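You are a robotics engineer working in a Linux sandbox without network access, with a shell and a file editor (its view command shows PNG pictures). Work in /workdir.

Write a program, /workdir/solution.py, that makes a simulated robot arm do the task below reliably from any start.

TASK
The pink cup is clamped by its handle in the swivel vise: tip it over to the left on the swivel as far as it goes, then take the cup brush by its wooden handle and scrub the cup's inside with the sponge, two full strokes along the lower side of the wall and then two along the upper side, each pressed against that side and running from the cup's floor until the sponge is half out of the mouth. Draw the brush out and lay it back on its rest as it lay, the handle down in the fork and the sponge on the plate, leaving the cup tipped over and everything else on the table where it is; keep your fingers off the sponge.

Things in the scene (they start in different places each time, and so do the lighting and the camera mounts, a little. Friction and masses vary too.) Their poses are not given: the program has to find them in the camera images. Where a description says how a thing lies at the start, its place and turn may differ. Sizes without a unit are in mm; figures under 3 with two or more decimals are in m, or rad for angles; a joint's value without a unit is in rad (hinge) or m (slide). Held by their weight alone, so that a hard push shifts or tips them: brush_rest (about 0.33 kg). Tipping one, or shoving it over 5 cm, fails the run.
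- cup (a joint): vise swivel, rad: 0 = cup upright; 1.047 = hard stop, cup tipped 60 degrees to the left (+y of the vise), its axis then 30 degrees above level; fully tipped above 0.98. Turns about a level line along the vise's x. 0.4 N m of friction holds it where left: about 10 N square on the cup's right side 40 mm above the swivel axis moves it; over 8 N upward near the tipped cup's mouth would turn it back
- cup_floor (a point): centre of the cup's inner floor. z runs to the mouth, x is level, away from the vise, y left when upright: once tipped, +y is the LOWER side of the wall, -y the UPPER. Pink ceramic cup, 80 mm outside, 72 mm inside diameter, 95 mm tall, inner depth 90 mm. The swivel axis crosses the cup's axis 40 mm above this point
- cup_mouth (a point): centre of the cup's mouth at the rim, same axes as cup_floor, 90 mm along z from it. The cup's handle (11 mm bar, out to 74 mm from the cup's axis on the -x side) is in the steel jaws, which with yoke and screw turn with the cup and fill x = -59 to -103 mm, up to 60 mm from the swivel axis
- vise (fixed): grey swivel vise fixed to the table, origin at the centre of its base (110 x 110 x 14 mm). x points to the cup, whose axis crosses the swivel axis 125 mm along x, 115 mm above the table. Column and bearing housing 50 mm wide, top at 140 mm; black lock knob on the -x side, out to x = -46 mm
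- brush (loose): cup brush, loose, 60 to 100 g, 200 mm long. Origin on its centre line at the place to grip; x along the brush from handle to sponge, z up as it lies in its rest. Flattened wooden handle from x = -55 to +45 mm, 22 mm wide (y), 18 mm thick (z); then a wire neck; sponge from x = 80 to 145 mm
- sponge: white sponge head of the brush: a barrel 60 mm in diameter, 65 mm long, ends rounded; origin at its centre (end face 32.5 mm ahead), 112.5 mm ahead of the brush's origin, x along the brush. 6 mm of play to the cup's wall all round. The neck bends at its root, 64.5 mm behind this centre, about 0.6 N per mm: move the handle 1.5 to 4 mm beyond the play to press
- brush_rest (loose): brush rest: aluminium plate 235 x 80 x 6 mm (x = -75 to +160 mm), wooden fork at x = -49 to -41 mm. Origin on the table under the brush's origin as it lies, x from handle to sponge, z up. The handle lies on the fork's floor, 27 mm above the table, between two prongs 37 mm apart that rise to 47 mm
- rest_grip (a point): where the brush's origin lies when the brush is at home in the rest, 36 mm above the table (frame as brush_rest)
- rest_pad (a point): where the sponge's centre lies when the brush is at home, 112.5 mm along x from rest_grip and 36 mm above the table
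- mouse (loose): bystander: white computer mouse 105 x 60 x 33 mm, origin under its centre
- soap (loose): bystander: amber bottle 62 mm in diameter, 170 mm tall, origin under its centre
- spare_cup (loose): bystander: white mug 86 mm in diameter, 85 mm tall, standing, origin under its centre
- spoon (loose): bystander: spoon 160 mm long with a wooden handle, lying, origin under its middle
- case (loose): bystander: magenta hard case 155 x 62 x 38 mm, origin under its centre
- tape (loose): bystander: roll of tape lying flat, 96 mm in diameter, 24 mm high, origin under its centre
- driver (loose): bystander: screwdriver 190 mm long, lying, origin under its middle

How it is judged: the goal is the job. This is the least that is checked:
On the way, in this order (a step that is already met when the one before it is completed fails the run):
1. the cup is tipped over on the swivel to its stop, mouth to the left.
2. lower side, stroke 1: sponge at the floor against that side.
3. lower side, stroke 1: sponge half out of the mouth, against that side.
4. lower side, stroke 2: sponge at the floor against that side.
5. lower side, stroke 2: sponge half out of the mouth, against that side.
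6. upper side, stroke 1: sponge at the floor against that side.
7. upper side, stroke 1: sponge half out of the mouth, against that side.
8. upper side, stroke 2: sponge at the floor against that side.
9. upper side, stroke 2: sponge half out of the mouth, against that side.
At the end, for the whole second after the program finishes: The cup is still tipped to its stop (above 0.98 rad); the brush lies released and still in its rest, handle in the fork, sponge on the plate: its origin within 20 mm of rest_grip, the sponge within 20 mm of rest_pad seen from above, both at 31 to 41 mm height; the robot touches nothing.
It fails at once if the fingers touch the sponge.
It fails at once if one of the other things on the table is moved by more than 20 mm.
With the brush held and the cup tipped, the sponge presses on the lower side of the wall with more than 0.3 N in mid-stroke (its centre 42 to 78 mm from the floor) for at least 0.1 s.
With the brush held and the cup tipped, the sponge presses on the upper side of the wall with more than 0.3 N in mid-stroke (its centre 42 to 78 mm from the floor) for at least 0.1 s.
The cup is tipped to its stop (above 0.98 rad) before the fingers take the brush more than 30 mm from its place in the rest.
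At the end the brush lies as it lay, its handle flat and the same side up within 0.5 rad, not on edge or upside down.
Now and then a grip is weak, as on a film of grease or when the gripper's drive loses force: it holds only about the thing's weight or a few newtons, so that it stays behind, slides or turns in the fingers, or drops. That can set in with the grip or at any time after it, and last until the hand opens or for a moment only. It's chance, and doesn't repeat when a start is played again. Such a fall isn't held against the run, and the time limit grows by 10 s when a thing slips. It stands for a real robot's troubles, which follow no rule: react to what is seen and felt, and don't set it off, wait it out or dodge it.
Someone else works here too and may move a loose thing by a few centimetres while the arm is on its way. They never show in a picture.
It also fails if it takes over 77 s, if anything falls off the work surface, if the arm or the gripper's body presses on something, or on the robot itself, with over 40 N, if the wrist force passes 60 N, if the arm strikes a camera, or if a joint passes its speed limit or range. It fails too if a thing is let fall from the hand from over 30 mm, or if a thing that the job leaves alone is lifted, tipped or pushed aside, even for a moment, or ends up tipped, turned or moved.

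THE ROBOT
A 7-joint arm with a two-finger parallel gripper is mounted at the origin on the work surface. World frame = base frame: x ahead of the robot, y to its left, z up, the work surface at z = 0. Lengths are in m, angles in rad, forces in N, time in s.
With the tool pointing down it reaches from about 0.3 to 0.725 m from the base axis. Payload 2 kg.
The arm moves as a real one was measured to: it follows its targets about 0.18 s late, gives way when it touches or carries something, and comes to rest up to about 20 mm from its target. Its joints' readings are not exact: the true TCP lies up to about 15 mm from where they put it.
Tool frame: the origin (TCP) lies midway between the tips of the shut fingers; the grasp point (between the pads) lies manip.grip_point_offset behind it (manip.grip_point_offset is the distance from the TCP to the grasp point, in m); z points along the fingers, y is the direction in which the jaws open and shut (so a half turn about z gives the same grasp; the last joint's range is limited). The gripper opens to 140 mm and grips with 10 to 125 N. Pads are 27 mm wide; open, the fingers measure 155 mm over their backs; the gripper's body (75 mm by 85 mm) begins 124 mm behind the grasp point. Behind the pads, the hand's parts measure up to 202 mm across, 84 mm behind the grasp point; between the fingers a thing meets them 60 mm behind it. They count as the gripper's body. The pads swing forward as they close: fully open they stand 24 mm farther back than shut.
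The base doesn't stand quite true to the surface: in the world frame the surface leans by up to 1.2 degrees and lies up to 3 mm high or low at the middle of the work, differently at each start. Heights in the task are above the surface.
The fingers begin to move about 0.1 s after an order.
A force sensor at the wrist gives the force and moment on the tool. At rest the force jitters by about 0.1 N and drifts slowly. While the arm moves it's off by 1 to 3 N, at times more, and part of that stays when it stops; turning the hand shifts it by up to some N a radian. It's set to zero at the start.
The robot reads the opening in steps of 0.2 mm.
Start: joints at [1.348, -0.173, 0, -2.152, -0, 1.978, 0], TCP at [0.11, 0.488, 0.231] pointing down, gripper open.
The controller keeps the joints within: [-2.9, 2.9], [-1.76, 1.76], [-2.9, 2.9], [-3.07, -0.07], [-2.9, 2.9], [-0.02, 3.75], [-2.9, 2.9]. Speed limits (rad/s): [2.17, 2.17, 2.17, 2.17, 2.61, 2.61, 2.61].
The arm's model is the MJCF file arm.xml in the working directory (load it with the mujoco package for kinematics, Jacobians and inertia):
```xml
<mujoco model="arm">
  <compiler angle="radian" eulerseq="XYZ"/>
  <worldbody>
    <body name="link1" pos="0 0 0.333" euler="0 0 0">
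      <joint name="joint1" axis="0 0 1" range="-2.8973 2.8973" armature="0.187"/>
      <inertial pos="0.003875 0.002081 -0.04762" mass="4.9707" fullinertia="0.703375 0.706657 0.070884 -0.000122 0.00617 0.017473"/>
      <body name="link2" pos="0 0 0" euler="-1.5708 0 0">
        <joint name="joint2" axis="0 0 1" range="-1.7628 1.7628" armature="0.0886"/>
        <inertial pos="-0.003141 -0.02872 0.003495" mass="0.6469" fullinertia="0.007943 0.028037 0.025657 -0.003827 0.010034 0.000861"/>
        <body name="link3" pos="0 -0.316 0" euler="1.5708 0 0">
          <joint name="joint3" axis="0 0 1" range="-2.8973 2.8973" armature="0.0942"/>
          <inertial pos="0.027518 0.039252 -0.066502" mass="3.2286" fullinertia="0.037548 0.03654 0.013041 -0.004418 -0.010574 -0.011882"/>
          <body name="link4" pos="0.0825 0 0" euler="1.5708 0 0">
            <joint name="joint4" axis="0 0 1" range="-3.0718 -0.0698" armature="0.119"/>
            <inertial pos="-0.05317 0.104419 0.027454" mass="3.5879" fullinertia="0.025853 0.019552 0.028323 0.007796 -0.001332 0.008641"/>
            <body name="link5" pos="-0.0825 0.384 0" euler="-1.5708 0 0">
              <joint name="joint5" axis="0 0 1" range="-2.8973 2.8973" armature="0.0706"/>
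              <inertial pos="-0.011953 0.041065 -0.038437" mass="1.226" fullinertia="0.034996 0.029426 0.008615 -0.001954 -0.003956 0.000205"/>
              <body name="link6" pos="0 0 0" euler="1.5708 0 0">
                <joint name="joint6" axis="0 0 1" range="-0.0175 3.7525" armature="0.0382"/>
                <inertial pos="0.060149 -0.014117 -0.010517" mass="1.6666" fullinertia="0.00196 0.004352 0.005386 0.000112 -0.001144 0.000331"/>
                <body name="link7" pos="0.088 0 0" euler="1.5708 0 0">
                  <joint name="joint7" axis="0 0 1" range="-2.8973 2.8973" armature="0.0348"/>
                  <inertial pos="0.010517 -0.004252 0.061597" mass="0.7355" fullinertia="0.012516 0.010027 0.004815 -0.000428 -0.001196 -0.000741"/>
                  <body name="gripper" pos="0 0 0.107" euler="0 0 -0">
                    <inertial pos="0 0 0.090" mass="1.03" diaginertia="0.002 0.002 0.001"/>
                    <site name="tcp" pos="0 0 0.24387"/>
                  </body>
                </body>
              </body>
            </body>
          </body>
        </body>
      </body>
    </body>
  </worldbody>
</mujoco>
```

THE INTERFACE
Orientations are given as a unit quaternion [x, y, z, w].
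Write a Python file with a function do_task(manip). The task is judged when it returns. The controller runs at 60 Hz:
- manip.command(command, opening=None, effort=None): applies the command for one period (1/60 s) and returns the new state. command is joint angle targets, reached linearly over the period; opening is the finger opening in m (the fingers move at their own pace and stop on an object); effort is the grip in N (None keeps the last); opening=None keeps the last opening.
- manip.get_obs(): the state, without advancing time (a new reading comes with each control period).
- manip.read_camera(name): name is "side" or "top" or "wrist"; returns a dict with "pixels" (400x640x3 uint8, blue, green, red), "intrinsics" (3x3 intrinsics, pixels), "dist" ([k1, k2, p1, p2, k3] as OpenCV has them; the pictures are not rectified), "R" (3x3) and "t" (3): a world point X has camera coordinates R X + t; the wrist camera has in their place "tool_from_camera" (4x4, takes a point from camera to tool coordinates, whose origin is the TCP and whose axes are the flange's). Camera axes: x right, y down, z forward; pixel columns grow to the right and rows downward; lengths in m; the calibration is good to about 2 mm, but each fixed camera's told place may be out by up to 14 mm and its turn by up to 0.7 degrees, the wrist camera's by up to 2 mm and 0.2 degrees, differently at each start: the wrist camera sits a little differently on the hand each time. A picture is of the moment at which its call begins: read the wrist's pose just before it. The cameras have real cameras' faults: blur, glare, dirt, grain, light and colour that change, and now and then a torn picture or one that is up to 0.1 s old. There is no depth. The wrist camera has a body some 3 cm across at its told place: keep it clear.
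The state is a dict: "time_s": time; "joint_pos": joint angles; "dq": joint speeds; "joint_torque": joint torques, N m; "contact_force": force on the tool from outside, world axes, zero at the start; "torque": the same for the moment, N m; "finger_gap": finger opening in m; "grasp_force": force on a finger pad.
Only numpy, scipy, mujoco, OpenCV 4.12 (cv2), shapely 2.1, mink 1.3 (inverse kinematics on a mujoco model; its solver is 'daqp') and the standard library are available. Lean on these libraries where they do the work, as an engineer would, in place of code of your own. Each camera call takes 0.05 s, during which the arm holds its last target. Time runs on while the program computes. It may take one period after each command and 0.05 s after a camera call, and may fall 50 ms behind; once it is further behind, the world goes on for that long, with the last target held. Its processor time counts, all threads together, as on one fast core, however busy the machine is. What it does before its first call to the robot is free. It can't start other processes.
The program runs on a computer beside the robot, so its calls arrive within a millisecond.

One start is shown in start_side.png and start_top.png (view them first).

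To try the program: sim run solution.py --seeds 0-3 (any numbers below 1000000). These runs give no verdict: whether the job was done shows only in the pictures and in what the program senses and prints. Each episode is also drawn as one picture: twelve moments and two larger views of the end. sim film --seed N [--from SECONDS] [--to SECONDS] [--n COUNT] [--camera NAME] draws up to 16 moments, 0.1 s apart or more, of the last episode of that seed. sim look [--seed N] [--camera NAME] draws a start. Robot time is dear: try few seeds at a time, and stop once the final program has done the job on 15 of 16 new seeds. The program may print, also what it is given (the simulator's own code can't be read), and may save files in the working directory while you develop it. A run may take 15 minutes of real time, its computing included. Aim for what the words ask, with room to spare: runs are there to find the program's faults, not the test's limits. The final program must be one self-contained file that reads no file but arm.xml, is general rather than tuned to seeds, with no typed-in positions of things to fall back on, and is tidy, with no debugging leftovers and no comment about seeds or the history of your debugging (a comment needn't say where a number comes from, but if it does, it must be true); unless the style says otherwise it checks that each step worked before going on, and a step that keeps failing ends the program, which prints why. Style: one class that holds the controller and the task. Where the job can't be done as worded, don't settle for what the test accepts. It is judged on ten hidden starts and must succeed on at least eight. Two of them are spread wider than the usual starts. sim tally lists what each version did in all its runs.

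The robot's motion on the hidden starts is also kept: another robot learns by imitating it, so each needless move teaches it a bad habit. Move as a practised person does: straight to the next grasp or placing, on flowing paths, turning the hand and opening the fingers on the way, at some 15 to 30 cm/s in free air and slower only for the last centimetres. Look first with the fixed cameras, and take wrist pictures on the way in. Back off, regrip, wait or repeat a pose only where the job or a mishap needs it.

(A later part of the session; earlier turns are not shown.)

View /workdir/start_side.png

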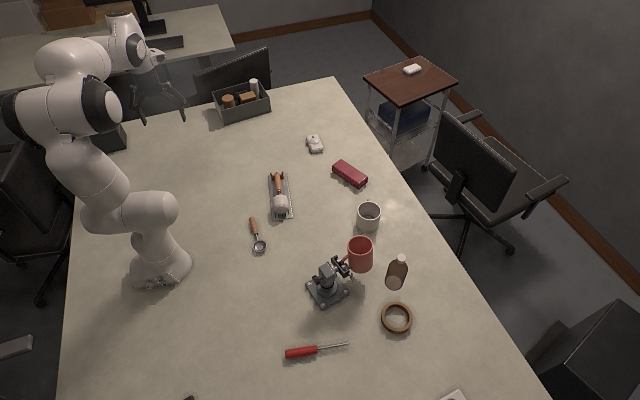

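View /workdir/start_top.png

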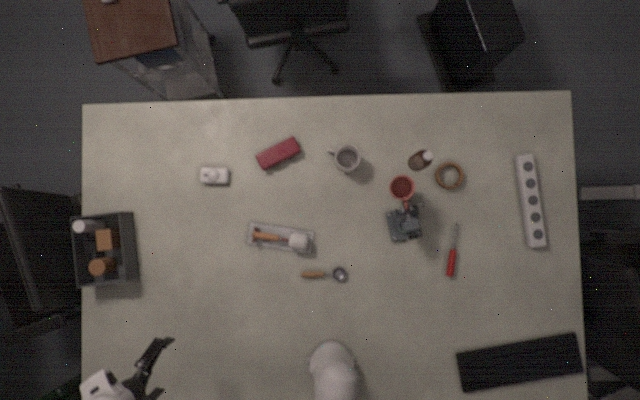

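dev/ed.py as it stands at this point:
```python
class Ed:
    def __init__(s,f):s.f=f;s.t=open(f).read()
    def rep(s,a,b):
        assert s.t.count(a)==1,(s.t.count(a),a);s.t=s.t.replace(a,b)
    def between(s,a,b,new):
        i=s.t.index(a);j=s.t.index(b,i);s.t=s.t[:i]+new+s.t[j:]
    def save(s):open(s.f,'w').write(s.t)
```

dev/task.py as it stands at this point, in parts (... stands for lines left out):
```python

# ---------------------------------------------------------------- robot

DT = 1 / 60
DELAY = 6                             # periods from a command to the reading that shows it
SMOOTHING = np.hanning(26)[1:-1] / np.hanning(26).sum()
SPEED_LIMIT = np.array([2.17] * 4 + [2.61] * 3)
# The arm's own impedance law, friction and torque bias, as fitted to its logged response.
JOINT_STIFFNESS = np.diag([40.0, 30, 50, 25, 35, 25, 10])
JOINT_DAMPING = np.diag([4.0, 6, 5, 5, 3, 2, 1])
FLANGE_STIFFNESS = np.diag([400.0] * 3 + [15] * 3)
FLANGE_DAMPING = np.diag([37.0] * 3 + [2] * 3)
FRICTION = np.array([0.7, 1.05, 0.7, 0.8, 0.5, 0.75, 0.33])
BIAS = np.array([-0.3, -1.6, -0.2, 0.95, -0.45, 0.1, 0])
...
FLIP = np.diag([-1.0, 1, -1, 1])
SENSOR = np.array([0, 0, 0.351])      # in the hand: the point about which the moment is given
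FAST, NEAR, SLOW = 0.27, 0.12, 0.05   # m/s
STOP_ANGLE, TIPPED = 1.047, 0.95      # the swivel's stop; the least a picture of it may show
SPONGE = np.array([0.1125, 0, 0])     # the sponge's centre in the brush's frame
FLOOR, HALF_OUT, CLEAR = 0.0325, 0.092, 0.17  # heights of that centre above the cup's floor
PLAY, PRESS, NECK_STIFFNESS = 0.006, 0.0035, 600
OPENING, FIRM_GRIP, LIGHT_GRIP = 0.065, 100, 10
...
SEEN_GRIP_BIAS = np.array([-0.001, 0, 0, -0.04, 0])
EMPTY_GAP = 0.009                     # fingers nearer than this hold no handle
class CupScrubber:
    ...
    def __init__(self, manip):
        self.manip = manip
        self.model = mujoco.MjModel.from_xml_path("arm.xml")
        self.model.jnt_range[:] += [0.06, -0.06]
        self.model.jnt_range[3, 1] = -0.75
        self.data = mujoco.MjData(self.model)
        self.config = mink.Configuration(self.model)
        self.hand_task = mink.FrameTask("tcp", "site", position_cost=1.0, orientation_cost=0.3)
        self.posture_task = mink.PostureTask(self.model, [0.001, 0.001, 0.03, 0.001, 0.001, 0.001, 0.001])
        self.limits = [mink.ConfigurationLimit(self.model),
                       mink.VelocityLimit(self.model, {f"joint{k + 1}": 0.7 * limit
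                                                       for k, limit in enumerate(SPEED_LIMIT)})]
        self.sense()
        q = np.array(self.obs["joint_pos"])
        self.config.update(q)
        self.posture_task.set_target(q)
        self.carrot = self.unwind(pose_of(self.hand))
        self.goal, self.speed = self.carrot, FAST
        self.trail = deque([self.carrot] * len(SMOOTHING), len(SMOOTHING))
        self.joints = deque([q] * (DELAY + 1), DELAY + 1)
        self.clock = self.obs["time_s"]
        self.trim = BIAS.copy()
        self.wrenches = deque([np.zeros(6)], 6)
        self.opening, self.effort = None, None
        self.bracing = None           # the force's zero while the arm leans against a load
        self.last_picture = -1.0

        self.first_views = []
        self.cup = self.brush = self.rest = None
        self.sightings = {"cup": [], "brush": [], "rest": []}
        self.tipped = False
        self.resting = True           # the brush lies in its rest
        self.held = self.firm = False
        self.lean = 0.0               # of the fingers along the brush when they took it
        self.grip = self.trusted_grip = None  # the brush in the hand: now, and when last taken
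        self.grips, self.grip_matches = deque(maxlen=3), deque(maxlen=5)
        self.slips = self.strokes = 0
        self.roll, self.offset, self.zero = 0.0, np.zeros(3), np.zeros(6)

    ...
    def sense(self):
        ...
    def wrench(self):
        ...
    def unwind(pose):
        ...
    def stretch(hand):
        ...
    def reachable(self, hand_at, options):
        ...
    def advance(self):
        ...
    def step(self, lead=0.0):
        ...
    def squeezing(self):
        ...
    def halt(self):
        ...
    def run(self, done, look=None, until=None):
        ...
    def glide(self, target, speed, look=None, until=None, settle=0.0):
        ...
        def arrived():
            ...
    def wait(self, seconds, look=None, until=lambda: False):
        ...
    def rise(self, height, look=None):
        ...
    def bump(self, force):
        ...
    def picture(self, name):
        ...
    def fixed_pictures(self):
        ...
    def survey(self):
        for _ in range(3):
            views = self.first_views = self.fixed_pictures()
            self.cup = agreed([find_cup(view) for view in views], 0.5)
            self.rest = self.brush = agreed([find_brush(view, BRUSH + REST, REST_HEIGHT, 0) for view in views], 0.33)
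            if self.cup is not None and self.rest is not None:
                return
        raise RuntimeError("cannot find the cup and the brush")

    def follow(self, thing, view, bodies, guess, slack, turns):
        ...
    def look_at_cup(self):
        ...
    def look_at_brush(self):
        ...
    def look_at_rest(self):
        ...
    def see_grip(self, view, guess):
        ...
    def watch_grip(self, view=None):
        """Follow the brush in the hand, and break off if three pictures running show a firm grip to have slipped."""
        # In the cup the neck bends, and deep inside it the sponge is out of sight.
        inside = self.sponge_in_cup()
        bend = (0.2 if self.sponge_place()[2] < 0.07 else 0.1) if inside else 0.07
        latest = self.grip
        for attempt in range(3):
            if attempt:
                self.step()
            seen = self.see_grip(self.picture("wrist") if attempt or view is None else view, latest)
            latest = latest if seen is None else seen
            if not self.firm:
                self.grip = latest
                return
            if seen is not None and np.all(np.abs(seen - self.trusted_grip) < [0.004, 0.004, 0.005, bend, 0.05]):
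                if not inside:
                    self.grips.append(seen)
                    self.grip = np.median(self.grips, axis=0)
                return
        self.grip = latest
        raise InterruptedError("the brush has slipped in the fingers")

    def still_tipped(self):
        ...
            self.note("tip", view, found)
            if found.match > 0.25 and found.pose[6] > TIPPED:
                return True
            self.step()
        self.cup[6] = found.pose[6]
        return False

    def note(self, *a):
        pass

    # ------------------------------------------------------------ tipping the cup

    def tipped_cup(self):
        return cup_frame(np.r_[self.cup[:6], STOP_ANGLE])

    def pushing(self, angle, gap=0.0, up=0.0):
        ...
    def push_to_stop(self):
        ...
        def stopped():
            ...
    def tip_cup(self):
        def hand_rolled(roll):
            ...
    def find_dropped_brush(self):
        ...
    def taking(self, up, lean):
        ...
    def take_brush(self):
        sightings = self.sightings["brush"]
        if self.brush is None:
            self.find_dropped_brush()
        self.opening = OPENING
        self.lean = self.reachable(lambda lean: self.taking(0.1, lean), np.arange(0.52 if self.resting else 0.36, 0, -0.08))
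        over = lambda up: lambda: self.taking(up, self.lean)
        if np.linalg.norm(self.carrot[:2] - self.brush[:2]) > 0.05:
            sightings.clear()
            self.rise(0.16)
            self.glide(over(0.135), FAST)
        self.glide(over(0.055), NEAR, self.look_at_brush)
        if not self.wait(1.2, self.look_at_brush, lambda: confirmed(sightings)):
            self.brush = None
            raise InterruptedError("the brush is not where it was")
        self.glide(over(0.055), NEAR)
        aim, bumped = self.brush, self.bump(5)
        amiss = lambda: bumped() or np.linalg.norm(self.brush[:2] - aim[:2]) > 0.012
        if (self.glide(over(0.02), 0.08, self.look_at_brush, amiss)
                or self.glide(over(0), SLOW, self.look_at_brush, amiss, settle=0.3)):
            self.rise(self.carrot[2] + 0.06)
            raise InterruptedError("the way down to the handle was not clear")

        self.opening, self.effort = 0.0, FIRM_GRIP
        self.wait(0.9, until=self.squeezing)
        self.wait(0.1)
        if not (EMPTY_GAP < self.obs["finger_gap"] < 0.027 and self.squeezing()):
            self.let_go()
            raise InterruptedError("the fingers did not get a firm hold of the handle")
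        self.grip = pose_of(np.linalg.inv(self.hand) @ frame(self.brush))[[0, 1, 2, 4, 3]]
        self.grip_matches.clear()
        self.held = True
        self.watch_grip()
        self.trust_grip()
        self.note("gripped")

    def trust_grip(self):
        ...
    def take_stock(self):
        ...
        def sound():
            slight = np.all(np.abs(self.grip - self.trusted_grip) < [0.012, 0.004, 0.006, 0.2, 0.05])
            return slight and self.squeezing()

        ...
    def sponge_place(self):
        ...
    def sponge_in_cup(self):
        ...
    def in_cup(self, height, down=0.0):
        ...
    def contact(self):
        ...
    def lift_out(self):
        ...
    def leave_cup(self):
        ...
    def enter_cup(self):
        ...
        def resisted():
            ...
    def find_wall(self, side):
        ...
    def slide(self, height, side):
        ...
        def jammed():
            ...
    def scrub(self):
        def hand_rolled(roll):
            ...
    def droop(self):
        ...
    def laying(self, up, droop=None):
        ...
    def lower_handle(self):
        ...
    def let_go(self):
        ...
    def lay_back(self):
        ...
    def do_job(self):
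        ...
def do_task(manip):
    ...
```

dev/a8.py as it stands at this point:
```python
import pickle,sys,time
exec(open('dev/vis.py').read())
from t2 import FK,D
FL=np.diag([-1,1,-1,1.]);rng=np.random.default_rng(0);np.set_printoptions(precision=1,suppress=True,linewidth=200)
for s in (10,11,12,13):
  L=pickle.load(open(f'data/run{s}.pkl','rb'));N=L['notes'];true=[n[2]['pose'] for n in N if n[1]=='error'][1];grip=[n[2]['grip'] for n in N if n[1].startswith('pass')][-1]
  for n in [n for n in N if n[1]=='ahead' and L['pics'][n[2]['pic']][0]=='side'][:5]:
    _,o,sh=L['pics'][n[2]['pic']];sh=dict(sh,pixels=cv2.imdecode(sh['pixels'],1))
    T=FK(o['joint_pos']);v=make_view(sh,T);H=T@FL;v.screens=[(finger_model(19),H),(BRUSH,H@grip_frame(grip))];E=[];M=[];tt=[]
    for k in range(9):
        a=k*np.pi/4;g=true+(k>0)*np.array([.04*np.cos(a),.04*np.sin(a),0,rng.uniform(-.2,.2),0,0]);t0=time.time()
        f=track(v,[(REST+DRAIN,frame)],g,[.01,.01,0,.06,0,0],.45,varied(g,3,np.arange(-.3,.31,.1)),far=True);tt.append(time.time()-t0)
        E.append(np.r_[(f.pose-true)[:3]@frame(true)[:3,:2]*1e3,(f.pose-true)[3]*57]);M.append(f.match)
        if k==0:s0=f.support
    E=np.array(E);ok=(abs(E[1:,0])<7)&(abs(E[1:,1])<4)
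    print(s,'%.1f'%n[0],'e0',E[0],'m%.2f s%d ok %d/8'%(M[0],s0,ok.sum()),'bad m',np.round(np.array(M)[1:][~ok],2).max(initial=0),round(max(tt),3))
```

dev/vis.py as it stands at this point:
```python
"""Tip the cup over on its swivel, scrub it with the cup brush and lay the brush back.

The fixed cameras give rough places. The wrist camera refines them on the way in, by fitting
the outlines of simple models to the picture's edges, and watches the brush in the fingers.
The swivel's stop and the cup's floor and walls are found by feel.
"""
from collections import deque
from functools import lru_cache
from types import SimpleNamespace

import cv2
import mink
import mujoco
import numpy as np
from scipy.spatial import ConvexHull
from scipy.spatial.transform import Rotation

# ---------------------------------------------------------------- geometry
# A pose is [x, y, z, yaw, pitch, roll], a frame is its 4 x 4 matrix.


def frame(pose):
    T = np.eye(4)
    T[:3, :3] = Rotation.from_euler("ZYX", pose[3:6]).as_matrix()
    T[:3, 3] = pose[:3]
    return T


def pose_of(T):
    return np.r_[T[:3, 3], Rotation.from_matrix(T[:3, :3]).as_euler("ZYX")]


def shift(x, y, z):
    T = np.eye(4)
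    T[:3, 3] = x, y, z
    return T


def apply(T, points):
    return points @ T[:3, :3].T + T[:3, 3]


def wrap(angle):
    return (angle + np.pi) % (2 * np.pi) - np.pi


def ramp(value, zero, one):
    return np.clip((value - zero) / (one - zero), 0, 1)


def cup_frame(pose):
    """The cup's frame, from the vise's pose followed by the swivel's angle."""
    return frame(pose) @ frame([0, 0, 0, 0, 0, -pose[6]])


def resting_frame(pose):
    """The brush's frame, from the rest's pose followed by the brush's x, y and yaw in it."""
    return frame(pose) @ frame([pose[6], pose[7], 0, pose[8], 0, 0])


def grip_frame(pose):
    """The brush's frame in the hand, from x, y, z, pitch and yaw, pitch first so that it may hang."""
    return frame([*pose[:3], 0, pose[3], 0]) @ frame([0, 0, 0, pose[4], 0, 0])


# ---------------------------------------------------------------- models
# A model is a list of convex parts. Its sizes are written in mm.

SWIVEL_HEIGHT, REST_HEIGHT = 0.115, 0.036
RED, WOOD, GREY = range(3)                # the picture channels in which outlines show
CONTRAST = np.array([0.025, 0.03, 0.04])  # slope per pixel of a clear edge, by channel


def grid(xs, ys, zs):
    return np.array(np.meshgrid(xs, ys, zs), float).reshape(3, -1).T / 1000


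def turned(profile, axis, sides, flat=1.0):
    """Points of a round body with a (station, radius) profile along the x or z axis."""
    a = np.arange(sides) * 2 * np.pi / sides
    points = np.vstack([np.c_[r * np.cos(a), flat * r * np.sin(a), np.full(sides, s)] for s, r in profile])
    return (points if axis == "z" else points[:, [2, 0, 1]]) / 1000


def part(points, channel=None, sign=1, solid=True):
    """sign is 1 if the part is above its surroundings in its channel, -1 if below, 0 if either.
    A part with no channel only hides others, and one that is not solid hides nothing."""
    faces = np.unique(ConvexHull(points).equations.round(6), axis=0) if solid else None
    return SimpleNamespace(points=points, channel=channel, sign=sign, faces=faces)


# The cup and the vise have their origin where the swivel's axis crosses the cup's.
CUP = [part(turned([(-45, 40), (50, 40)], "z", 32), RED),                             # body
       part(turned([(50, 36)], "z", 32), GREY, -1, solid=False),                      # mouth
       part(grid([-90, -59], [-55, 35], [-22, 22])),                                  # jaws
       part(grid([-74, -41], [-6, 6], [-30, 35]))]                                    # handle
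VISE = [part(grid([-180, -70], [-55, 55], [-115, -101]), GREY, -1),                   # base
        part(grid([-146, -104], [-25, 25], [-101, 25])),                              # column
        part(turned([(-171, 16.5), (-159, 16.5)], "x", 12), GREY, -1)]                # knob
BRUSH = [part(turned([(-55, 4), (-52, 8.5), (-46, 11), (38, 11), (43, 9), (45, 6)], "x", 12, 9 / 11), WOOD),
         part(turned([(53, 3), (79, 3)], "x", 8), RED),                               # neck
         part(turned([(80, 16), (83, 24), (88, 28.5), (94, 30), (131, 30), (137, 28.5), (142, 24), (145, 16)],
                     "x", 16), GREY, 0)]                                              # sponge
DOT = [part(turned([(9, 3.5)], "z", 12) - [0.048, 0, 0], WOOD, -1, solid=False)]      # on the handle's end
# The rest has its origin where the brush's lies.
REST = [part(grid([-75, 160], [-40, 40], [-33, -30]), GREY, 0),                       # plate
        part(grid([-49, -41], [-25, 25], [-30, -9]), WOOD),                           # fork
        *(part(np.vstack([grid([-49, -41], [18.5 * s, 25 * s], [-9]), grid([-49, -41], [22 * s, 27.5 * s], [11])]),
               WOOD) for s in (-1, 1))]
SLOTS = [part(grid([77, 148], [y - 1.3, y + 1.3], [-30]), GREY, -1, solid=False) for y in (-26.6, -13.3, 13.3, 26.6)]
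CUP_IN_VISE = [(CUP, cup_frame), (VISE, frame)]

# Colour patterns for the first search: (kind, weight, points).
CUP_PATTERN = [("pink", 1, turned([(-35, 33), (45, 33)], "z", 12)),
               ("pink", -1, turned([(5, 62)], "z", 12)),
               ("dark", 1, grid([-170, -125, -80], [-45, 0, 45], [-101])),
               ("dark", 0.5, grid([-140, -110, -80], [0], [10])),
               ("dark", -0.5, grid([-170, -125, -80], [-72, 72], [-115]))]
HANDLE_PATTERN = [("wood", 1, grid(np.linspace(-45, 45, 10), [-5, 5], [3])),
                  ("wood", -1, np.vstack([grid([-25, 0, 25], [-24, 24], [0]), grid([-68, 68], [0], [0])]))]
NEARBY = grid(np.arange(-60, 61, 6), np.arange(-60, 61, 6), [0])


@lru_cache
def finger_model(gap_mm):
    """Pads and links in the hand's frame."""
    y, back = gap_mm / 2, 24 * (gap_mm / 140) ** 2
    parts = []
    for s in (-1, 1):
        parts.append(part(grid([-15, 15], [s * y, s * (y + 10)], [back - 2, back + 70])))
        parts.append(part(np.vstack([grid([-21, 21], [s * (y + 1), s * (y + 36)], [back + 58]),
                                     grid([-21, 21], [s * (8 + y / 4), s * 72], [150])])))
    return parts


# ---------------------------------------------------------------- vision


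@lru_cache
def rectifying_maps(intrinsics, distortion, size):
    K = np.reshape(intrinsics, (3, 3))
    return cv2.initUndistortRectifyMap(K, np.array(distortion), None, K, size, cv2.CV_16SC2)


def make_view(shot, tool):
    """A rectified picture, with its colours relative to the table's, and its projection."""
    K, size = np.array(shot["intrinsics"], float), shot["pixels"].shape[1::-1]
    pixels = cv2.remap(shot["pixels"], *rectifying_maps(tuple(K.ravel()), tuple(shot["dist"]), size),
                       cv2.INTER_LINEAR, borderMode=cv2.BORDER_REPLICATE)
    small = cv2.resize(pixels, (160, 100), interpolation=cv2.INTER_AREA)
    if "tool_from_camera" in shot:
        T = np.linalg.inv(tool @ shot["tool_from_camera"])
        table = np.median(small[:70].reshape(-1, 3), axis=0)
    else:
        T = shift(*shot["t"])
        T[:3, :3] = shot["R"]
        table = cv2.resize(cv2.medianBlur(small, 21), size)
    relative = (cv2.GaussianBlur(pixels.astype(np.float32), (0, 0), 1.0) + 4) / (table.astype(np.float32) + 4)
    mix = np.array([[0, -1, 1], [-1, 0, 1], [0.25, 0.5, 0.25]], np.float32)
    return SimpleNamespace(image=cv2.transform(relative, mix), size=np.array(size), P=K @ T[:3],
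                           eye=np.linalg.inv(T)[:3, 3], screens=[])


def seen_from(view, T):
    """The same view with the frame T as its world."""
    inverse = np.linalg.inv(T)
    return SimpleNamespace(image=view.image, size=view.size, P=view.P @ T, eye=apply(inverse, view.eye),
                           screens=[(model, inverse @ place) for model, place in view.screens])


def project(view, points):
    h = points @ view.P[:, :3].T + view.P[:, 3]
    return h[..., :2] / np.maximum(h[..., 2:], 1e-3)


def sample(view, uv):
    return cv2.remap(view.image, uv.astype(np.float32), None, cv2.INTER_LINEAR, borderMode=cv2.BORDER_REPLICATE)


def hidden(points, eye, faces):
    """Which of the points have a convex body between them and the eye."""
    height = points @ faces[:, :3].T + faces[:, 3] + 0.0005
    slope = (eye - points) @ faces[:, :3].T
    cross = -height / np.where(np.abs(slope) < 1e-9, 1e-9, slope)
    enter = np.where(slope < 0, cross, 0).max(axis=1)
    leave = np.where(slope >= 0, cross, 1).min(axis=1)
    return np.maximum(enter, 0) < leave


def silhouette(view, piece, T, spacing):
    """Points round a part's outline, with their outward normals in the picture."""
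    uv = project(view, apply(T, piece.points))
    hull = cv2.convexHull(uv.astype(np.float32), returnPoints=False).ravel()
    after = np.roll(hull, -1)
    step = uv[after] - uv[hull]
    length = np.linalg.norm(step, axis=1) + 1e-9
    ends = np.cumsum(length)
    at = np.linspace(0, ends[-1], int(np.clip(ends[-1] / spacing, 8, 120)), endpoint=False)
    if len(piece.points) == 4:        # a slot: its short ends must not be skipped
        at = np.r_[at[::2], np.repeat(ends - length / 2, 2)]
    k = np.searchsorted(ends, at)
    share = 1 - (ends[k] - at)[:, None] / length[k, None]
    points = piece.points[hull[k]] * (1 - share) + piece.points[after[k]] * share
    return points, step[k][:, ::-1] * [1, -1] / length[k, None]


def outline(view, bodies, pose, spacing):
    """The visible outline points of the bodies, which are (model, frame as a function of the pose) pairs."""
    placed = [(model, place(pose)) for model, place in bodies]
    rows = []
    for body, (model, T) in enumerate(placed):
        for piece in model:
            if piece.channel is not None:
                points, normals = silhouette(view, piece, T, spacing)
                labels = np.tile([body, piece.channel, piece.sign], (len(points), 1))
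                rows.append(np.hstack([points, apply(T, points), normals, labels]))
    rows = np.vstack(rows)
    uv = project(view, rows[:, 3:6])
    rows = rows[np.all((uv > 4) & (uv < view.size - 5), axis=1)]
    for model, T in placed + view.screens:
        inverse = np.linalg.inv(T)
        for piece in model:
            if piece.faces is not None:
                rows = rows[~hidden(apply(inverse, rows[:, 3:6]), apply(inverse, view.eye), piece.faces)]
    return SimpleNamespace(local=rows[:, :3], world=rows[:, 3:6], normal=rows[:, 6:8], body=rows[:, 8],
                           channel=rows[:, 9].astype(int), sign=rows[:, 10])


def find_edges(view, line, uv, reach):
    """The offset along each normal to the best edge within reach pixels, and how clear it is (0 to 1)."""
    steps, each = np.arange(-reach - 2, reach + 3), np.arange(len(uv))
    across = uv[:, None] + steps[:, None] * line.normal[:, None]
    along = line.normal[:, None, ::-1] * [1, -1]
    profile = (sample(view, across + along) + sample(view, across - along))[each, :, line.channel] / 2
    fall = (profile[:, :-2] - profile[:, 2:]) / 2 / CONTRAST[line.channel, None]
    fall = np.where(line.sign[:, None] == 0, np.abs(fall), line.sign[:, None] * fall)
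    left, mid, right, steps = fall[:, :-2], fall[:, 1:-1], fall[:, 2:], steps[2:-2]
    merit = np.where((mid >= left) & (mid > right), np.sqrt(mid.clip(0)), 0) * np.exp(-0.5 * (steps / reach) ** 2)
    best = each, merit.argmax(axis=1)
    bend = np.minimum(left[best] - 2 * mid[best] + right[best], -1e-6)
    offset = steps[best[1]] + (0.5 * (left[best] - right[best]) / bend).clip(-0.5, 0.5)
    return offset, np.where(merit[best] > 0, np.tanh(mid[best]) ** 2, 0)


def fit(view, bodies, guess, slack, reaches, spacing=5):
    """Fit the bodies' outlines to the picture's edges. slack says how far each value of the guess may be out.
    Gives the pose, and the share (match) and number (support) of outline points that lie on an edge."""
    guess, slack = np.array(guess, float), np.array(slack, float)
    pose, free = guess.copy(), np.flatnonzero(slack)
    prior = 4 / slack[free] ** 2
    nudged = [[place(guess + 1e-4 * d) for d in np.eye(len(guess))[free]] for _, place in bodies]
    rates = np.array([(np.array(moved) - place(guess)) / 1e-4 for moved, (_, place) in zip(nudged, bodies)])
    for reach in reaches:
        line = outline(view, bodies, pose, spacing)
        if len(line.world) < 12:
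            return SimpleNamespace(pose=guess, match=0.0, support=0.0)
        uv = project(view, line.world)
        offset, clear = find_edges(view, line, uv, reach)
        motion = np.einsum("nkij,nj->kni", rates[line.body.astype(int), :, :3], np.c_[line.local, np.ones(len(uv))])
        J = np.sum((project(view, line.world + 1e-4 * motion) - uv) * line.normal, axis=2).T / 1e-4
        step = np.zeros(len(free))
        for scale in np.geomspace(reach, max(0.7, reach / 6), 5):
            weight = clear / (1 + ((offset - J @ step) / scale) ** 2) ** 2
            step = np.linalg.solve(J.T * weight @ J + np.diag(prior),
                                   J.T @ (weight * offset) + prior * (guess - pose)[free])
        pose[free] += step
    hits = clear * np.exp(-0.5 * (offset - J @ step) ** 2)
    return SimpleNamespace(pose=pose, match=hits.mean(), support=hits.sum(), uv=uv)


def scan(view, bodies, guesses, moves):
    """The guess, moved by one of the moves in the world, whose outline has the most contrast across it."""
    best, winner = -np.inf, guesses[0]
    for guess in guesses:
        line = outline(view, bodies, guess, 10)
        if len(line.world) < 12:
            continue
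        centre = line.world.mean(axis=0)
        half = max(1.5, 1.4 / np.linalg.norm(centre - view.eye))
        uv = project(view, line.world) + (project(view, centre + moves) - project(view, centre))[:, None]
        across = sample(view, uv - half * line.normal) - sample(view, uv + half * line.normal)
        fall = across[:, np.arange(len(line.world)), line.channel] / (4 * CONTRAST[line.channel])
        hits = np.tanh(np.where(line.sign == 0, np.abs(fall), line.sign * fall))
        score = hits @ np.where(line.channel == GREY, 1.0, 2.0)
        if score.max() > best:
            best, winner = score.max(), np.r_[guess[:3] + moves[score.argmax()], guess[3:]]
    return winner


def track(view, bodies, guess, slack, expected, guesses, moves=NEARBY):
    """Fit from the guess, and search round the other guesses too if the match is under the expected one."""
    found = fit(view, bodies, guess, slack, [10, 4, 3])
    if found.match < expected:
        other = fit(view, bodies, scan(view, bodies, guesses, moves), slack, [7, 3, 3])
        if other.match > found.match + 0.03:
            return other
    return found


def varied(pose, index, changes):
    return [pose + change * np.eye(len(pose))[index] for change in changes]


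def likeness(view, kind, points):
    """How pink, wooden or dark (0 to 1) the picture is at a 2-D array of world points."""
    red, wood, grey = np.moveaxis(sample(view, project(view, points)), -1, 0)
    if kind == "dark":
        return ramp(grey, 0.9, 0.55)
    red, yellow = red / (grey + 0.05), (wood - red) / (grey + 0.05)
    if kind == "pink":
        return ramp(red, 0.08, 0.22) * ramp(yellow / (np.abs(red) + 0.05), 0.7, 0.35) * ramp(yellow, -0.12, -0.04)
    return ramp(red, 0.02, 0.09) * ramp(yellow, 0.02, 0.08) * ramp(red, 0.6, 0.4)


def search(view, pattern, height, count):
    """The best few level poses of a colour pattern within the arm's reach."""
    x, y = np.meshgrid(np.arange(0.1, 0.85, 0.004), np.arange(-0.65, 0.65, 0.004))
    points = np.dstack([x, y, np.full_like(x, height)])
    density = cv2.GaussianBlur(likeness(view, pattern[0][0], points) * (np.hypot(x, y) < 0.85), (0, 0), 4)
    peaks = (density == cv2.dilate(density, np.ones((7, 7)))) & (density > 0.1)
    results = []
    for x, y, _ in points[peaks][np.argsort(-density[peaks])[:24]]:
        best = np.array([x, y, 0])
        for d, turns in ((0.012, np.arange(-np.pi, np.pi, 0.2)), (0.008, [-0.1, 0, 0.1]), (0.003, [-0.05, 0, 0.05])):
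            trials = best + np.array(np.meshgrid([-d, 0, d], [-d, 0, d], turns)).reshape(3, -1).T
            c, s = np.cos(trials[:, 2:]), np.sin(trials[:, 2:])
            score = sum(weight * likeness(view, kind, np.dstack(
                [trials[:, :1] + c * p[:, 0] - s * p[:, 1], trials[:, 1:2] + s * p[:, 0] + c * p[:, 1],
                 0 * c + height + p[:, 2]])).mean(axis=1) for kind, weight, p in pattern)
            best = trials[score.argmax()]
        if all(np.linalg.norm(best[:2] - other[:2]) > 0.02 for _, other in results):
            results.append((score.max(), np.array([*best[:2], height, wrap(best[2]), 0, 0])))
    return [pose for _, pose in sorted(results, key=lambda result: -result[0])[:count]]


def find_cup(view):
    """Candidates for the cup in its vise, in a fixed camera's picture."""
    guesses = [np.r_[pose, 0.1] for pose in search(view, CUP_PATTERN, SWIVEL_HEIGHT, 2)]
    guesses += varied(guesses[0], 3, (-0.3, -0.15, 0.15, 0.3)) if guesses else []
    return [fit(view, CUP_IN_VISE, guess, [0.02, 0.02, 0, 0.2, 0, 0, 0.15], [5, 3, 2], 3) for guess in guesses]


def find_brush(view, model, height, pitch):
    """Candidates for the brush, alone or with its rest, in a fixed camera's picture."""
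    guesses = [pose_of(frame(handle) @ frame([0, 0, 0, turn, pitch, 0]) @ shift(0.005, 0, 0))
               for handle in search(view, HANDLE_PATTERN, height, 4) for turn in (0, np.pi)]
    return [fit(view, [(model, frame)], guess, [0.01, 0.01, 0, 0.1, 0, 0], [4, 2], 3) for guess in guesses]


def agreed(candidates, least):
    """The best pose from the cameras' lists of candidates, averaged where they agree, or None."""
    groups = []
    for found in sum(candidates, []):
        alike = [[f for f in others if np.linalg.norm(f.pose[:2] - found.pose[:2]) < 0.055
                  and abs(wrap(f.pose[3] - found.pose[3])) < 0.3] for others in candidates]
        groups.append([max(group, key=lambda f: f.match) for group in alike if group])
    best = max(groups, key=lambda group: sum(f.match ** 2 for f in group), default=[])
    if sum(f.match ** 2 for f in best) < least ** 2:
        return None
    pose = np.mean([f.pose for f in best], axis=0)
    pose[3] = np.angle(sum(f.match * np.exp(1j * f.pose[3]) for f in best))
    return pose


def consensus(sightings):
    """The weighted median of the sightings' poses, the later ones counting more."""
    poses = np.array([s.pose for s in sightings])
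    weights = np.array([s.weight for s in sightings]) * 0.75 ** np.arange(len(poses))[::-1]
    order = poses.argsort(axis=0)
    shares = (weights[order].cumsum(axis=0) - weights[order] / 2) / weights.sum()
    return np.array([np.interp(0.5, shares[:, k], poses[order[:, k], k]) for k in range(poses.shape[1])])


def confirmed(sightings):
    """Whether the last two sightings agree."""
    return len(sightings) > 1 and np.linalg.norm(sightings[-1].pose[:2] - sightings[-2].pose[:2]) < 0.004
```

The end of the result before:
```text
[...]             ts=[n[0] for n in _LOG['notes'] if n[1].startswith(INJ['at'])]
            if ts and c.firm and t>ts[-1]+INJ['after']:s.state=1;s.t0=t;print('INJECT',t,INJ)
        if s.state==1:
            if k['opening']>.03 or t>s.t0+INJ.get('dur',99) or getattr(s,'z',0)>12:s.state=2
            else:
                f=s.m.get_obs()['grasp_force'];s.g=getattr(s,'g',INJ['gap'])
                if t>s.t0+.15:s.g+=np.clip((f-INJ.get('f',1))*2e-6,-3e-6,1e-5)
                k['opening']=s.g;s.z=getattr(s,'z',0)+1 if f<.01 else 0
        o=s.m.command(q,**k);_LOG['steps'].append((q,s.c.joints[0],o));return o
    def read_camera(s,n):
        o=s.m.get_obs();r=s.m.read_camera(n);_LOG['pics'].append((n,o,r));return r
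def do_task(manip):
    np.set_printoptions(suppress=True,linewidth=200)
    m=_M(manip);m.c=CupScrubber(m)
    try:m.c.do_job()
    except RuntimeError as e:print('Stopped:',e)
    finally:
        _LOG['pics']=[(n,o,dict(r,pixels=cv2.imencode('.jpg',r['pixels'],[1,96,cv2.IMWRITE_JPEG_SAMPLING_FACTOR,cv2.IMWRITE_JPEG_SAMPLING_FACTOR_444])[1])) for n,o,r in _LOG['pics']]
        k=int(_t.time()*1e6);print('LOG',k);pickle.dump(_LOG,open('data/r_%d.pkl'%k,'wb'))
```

```bash
cd /workdir && PYTHONPATH=dev python3 - <<'P'
from ed import Ed
e=Ed('dev/task.py')
e.rep("[0.004, 0.004, 0.005, bend, 0.05]","[0.004, 0.004, 0.008, bend, 0.05]")
e.rep("[0.012, 0.004, 0.006, 0.2, 0.05]","[0.012, 0.004, 0.008, 0.2, 0.05]")
e.rep("max(self.slid() - 0.018, -0.004)","max(self.slid() - 0.018, -0.003)")
e.rep("# The arm's own impedance law, friction and torque bias, as fitted to its logged response.","# A model of the arm's own impedance law, friction and torque bias.")
e.rep("""            view.screens.append(([part(np.vstack([a + link, b + link])) for a, b in zip(joints, joints[1:])], np.eye(4)))
""","""            arm = [part(np.vstack([a + link, b + link])) for a, b in zip(joints, joints[1:])]
            view.screens.append((arm, np.eye(4)))
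""")
e.rep("""            self.rest = self.brush = agreed([find_brush(view, BRUSH + REST, REST_HEIGHT, 0) for view in views], 0.33)
""","""            self.rest = self.brush = find_resting_brush(views)
""")
e.rep("""            self.brush = agreed([find_brush(view, BRUSH + REST, REST_HEIGHT, 0) for view in self.fixed_pictures()], 0.33)
""","""            self.brush = find_resting_brush(self.fixed_pictures())
""")
e.rep("""        self.lean = self.reachable(lambda lean: self.taking(0.1, lean), np.arange(0.52 if self.resting else 0.36, 0, -0.08))
""","""        leans = np.arange(0.52 if self.resting else 0.36, 0, -0.08)
        self.lean = self.reachable(lambda lean: self.taking(0.1, lean), leans)
""")
e.rep("        self.first_views = []\n","        self.first_views = []         # the table as it was at the start\n")
e.rep("        self.roll, self.offset, self.zero = 0.0, np.zeros(3), np.zeros(6)\n",
"""        self.roll = 0.0               # of the hand at the cup, to bring a far cup within reach
        self.offset = np.zeros(3)     # the cup as felt against the cup as seen, in its own axes
        self.zero = np.zeros(6)       # the wrench just before the sponge enters the cup
""")
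e.save()
e=Ed('dev/vis.py')
e.rep('''def consensus(sightings):''','''def find_resting_brush(views):
    return agreed([find_brush(view, BRUSH + REST, REST_HEIGHT, 0) for view in views], 0.33)


def consensus(sightings):''')
e.save()
P
cat > dev/build.py <<'P'
import re
s=open('dev/vis.py').read()+open('dev/task.py').read()
s=s.replace("    def note(self, *a):\n        pass\n\n","").replace(", uv=uv)",")")
s=re.sub(r"(?m)^ *self\.note\(.*\n","",s)
assert 'note' not in s
open('solution.py','w').write(s)
P
python3 dev/build.py; python3 -m pyflakes solution.py 2>&1 | head; awk 'length>120{print FILENAME":"FNR": "length}' solution.py; wc -l solution.py; python3 -c "import solution"; sim tally; sim look --help
```

```text
1160 solution.py
versions 1-1: 2 runs
version 2, dev/cap.py: 16 runs, on seeds 0-15; peak wrist force 0 N, highest fall 0 mm, largest shift of a thing to be left alone 0 mm
version 3, dev/e1.py: 2 runs, on seeds 0-1; peak wrist force 0 N, highest fall 0 mm, largest shift of a thing to be left alone 0 mm
version 4, dev/e1.py: 2 runs, on seeds 0-1; peak wrist force 3 N, highest fall 0 mm, largest shift of a thing to be left alone 0 mm
version 5, dev/run.py: 1 runs, on seeds 0; peak wrist force 28 N, highest fall 0 mm, largest shift of a thing to be left alone 0 mm
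version 6, dev/run.py: 1 runs, on seeds 1; peak wrist force 21 N, highest fall 0 mm, largest shift of a thing to be left alone 0 mm
version 7, dev/run.py: 6 runs, on seeds 2-7; peak wrist force 26 N, highest fall 0 mm, largest shift of a thing to be left alone 0 mm
version 8, dev/run.py: 1 runs, on seeds 5; peak wrist force 19 N, highest fall 127 mm, largest shift of a thing to be left alone 0 mm
version 9, dev/run.py: 1 runs, on seeds 3; peak wrist force 19 N, highest fall 0 mm, largest shift of a thing to be left alone 0 mm
version 10, dev/run.py: 1 runs, on seeds 8; peak wrist force 24 N, highest fall 157 mm, largest shift of a thing to be left alone 0 mm
version 11, dev/run.py: 2 runs, on seeds 9-10; peak wrist force 23 N, highest fall 76 mm, largest shift of a thing to be left alone 1 mm
version 12, dev/run.py: 4 runs, on seeds 10-13; peak wrist force 24 N, highest fall 2 mm, largest shift of a thing to be left alone 0 mm
version 13, dev/run.py: 10 runs, on seeds 14-23; peak wrist force 27 N, highest fall 20 mm, largest shift of a thing to be left alone 0 mm
The program as it stands hasn't run.
usage: sim look [-h] [--seed SEED] [--camera CAMERA]

options:
  -h, --help       show this help message and exit
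  --seed SEED
  --camera CAMERA
```

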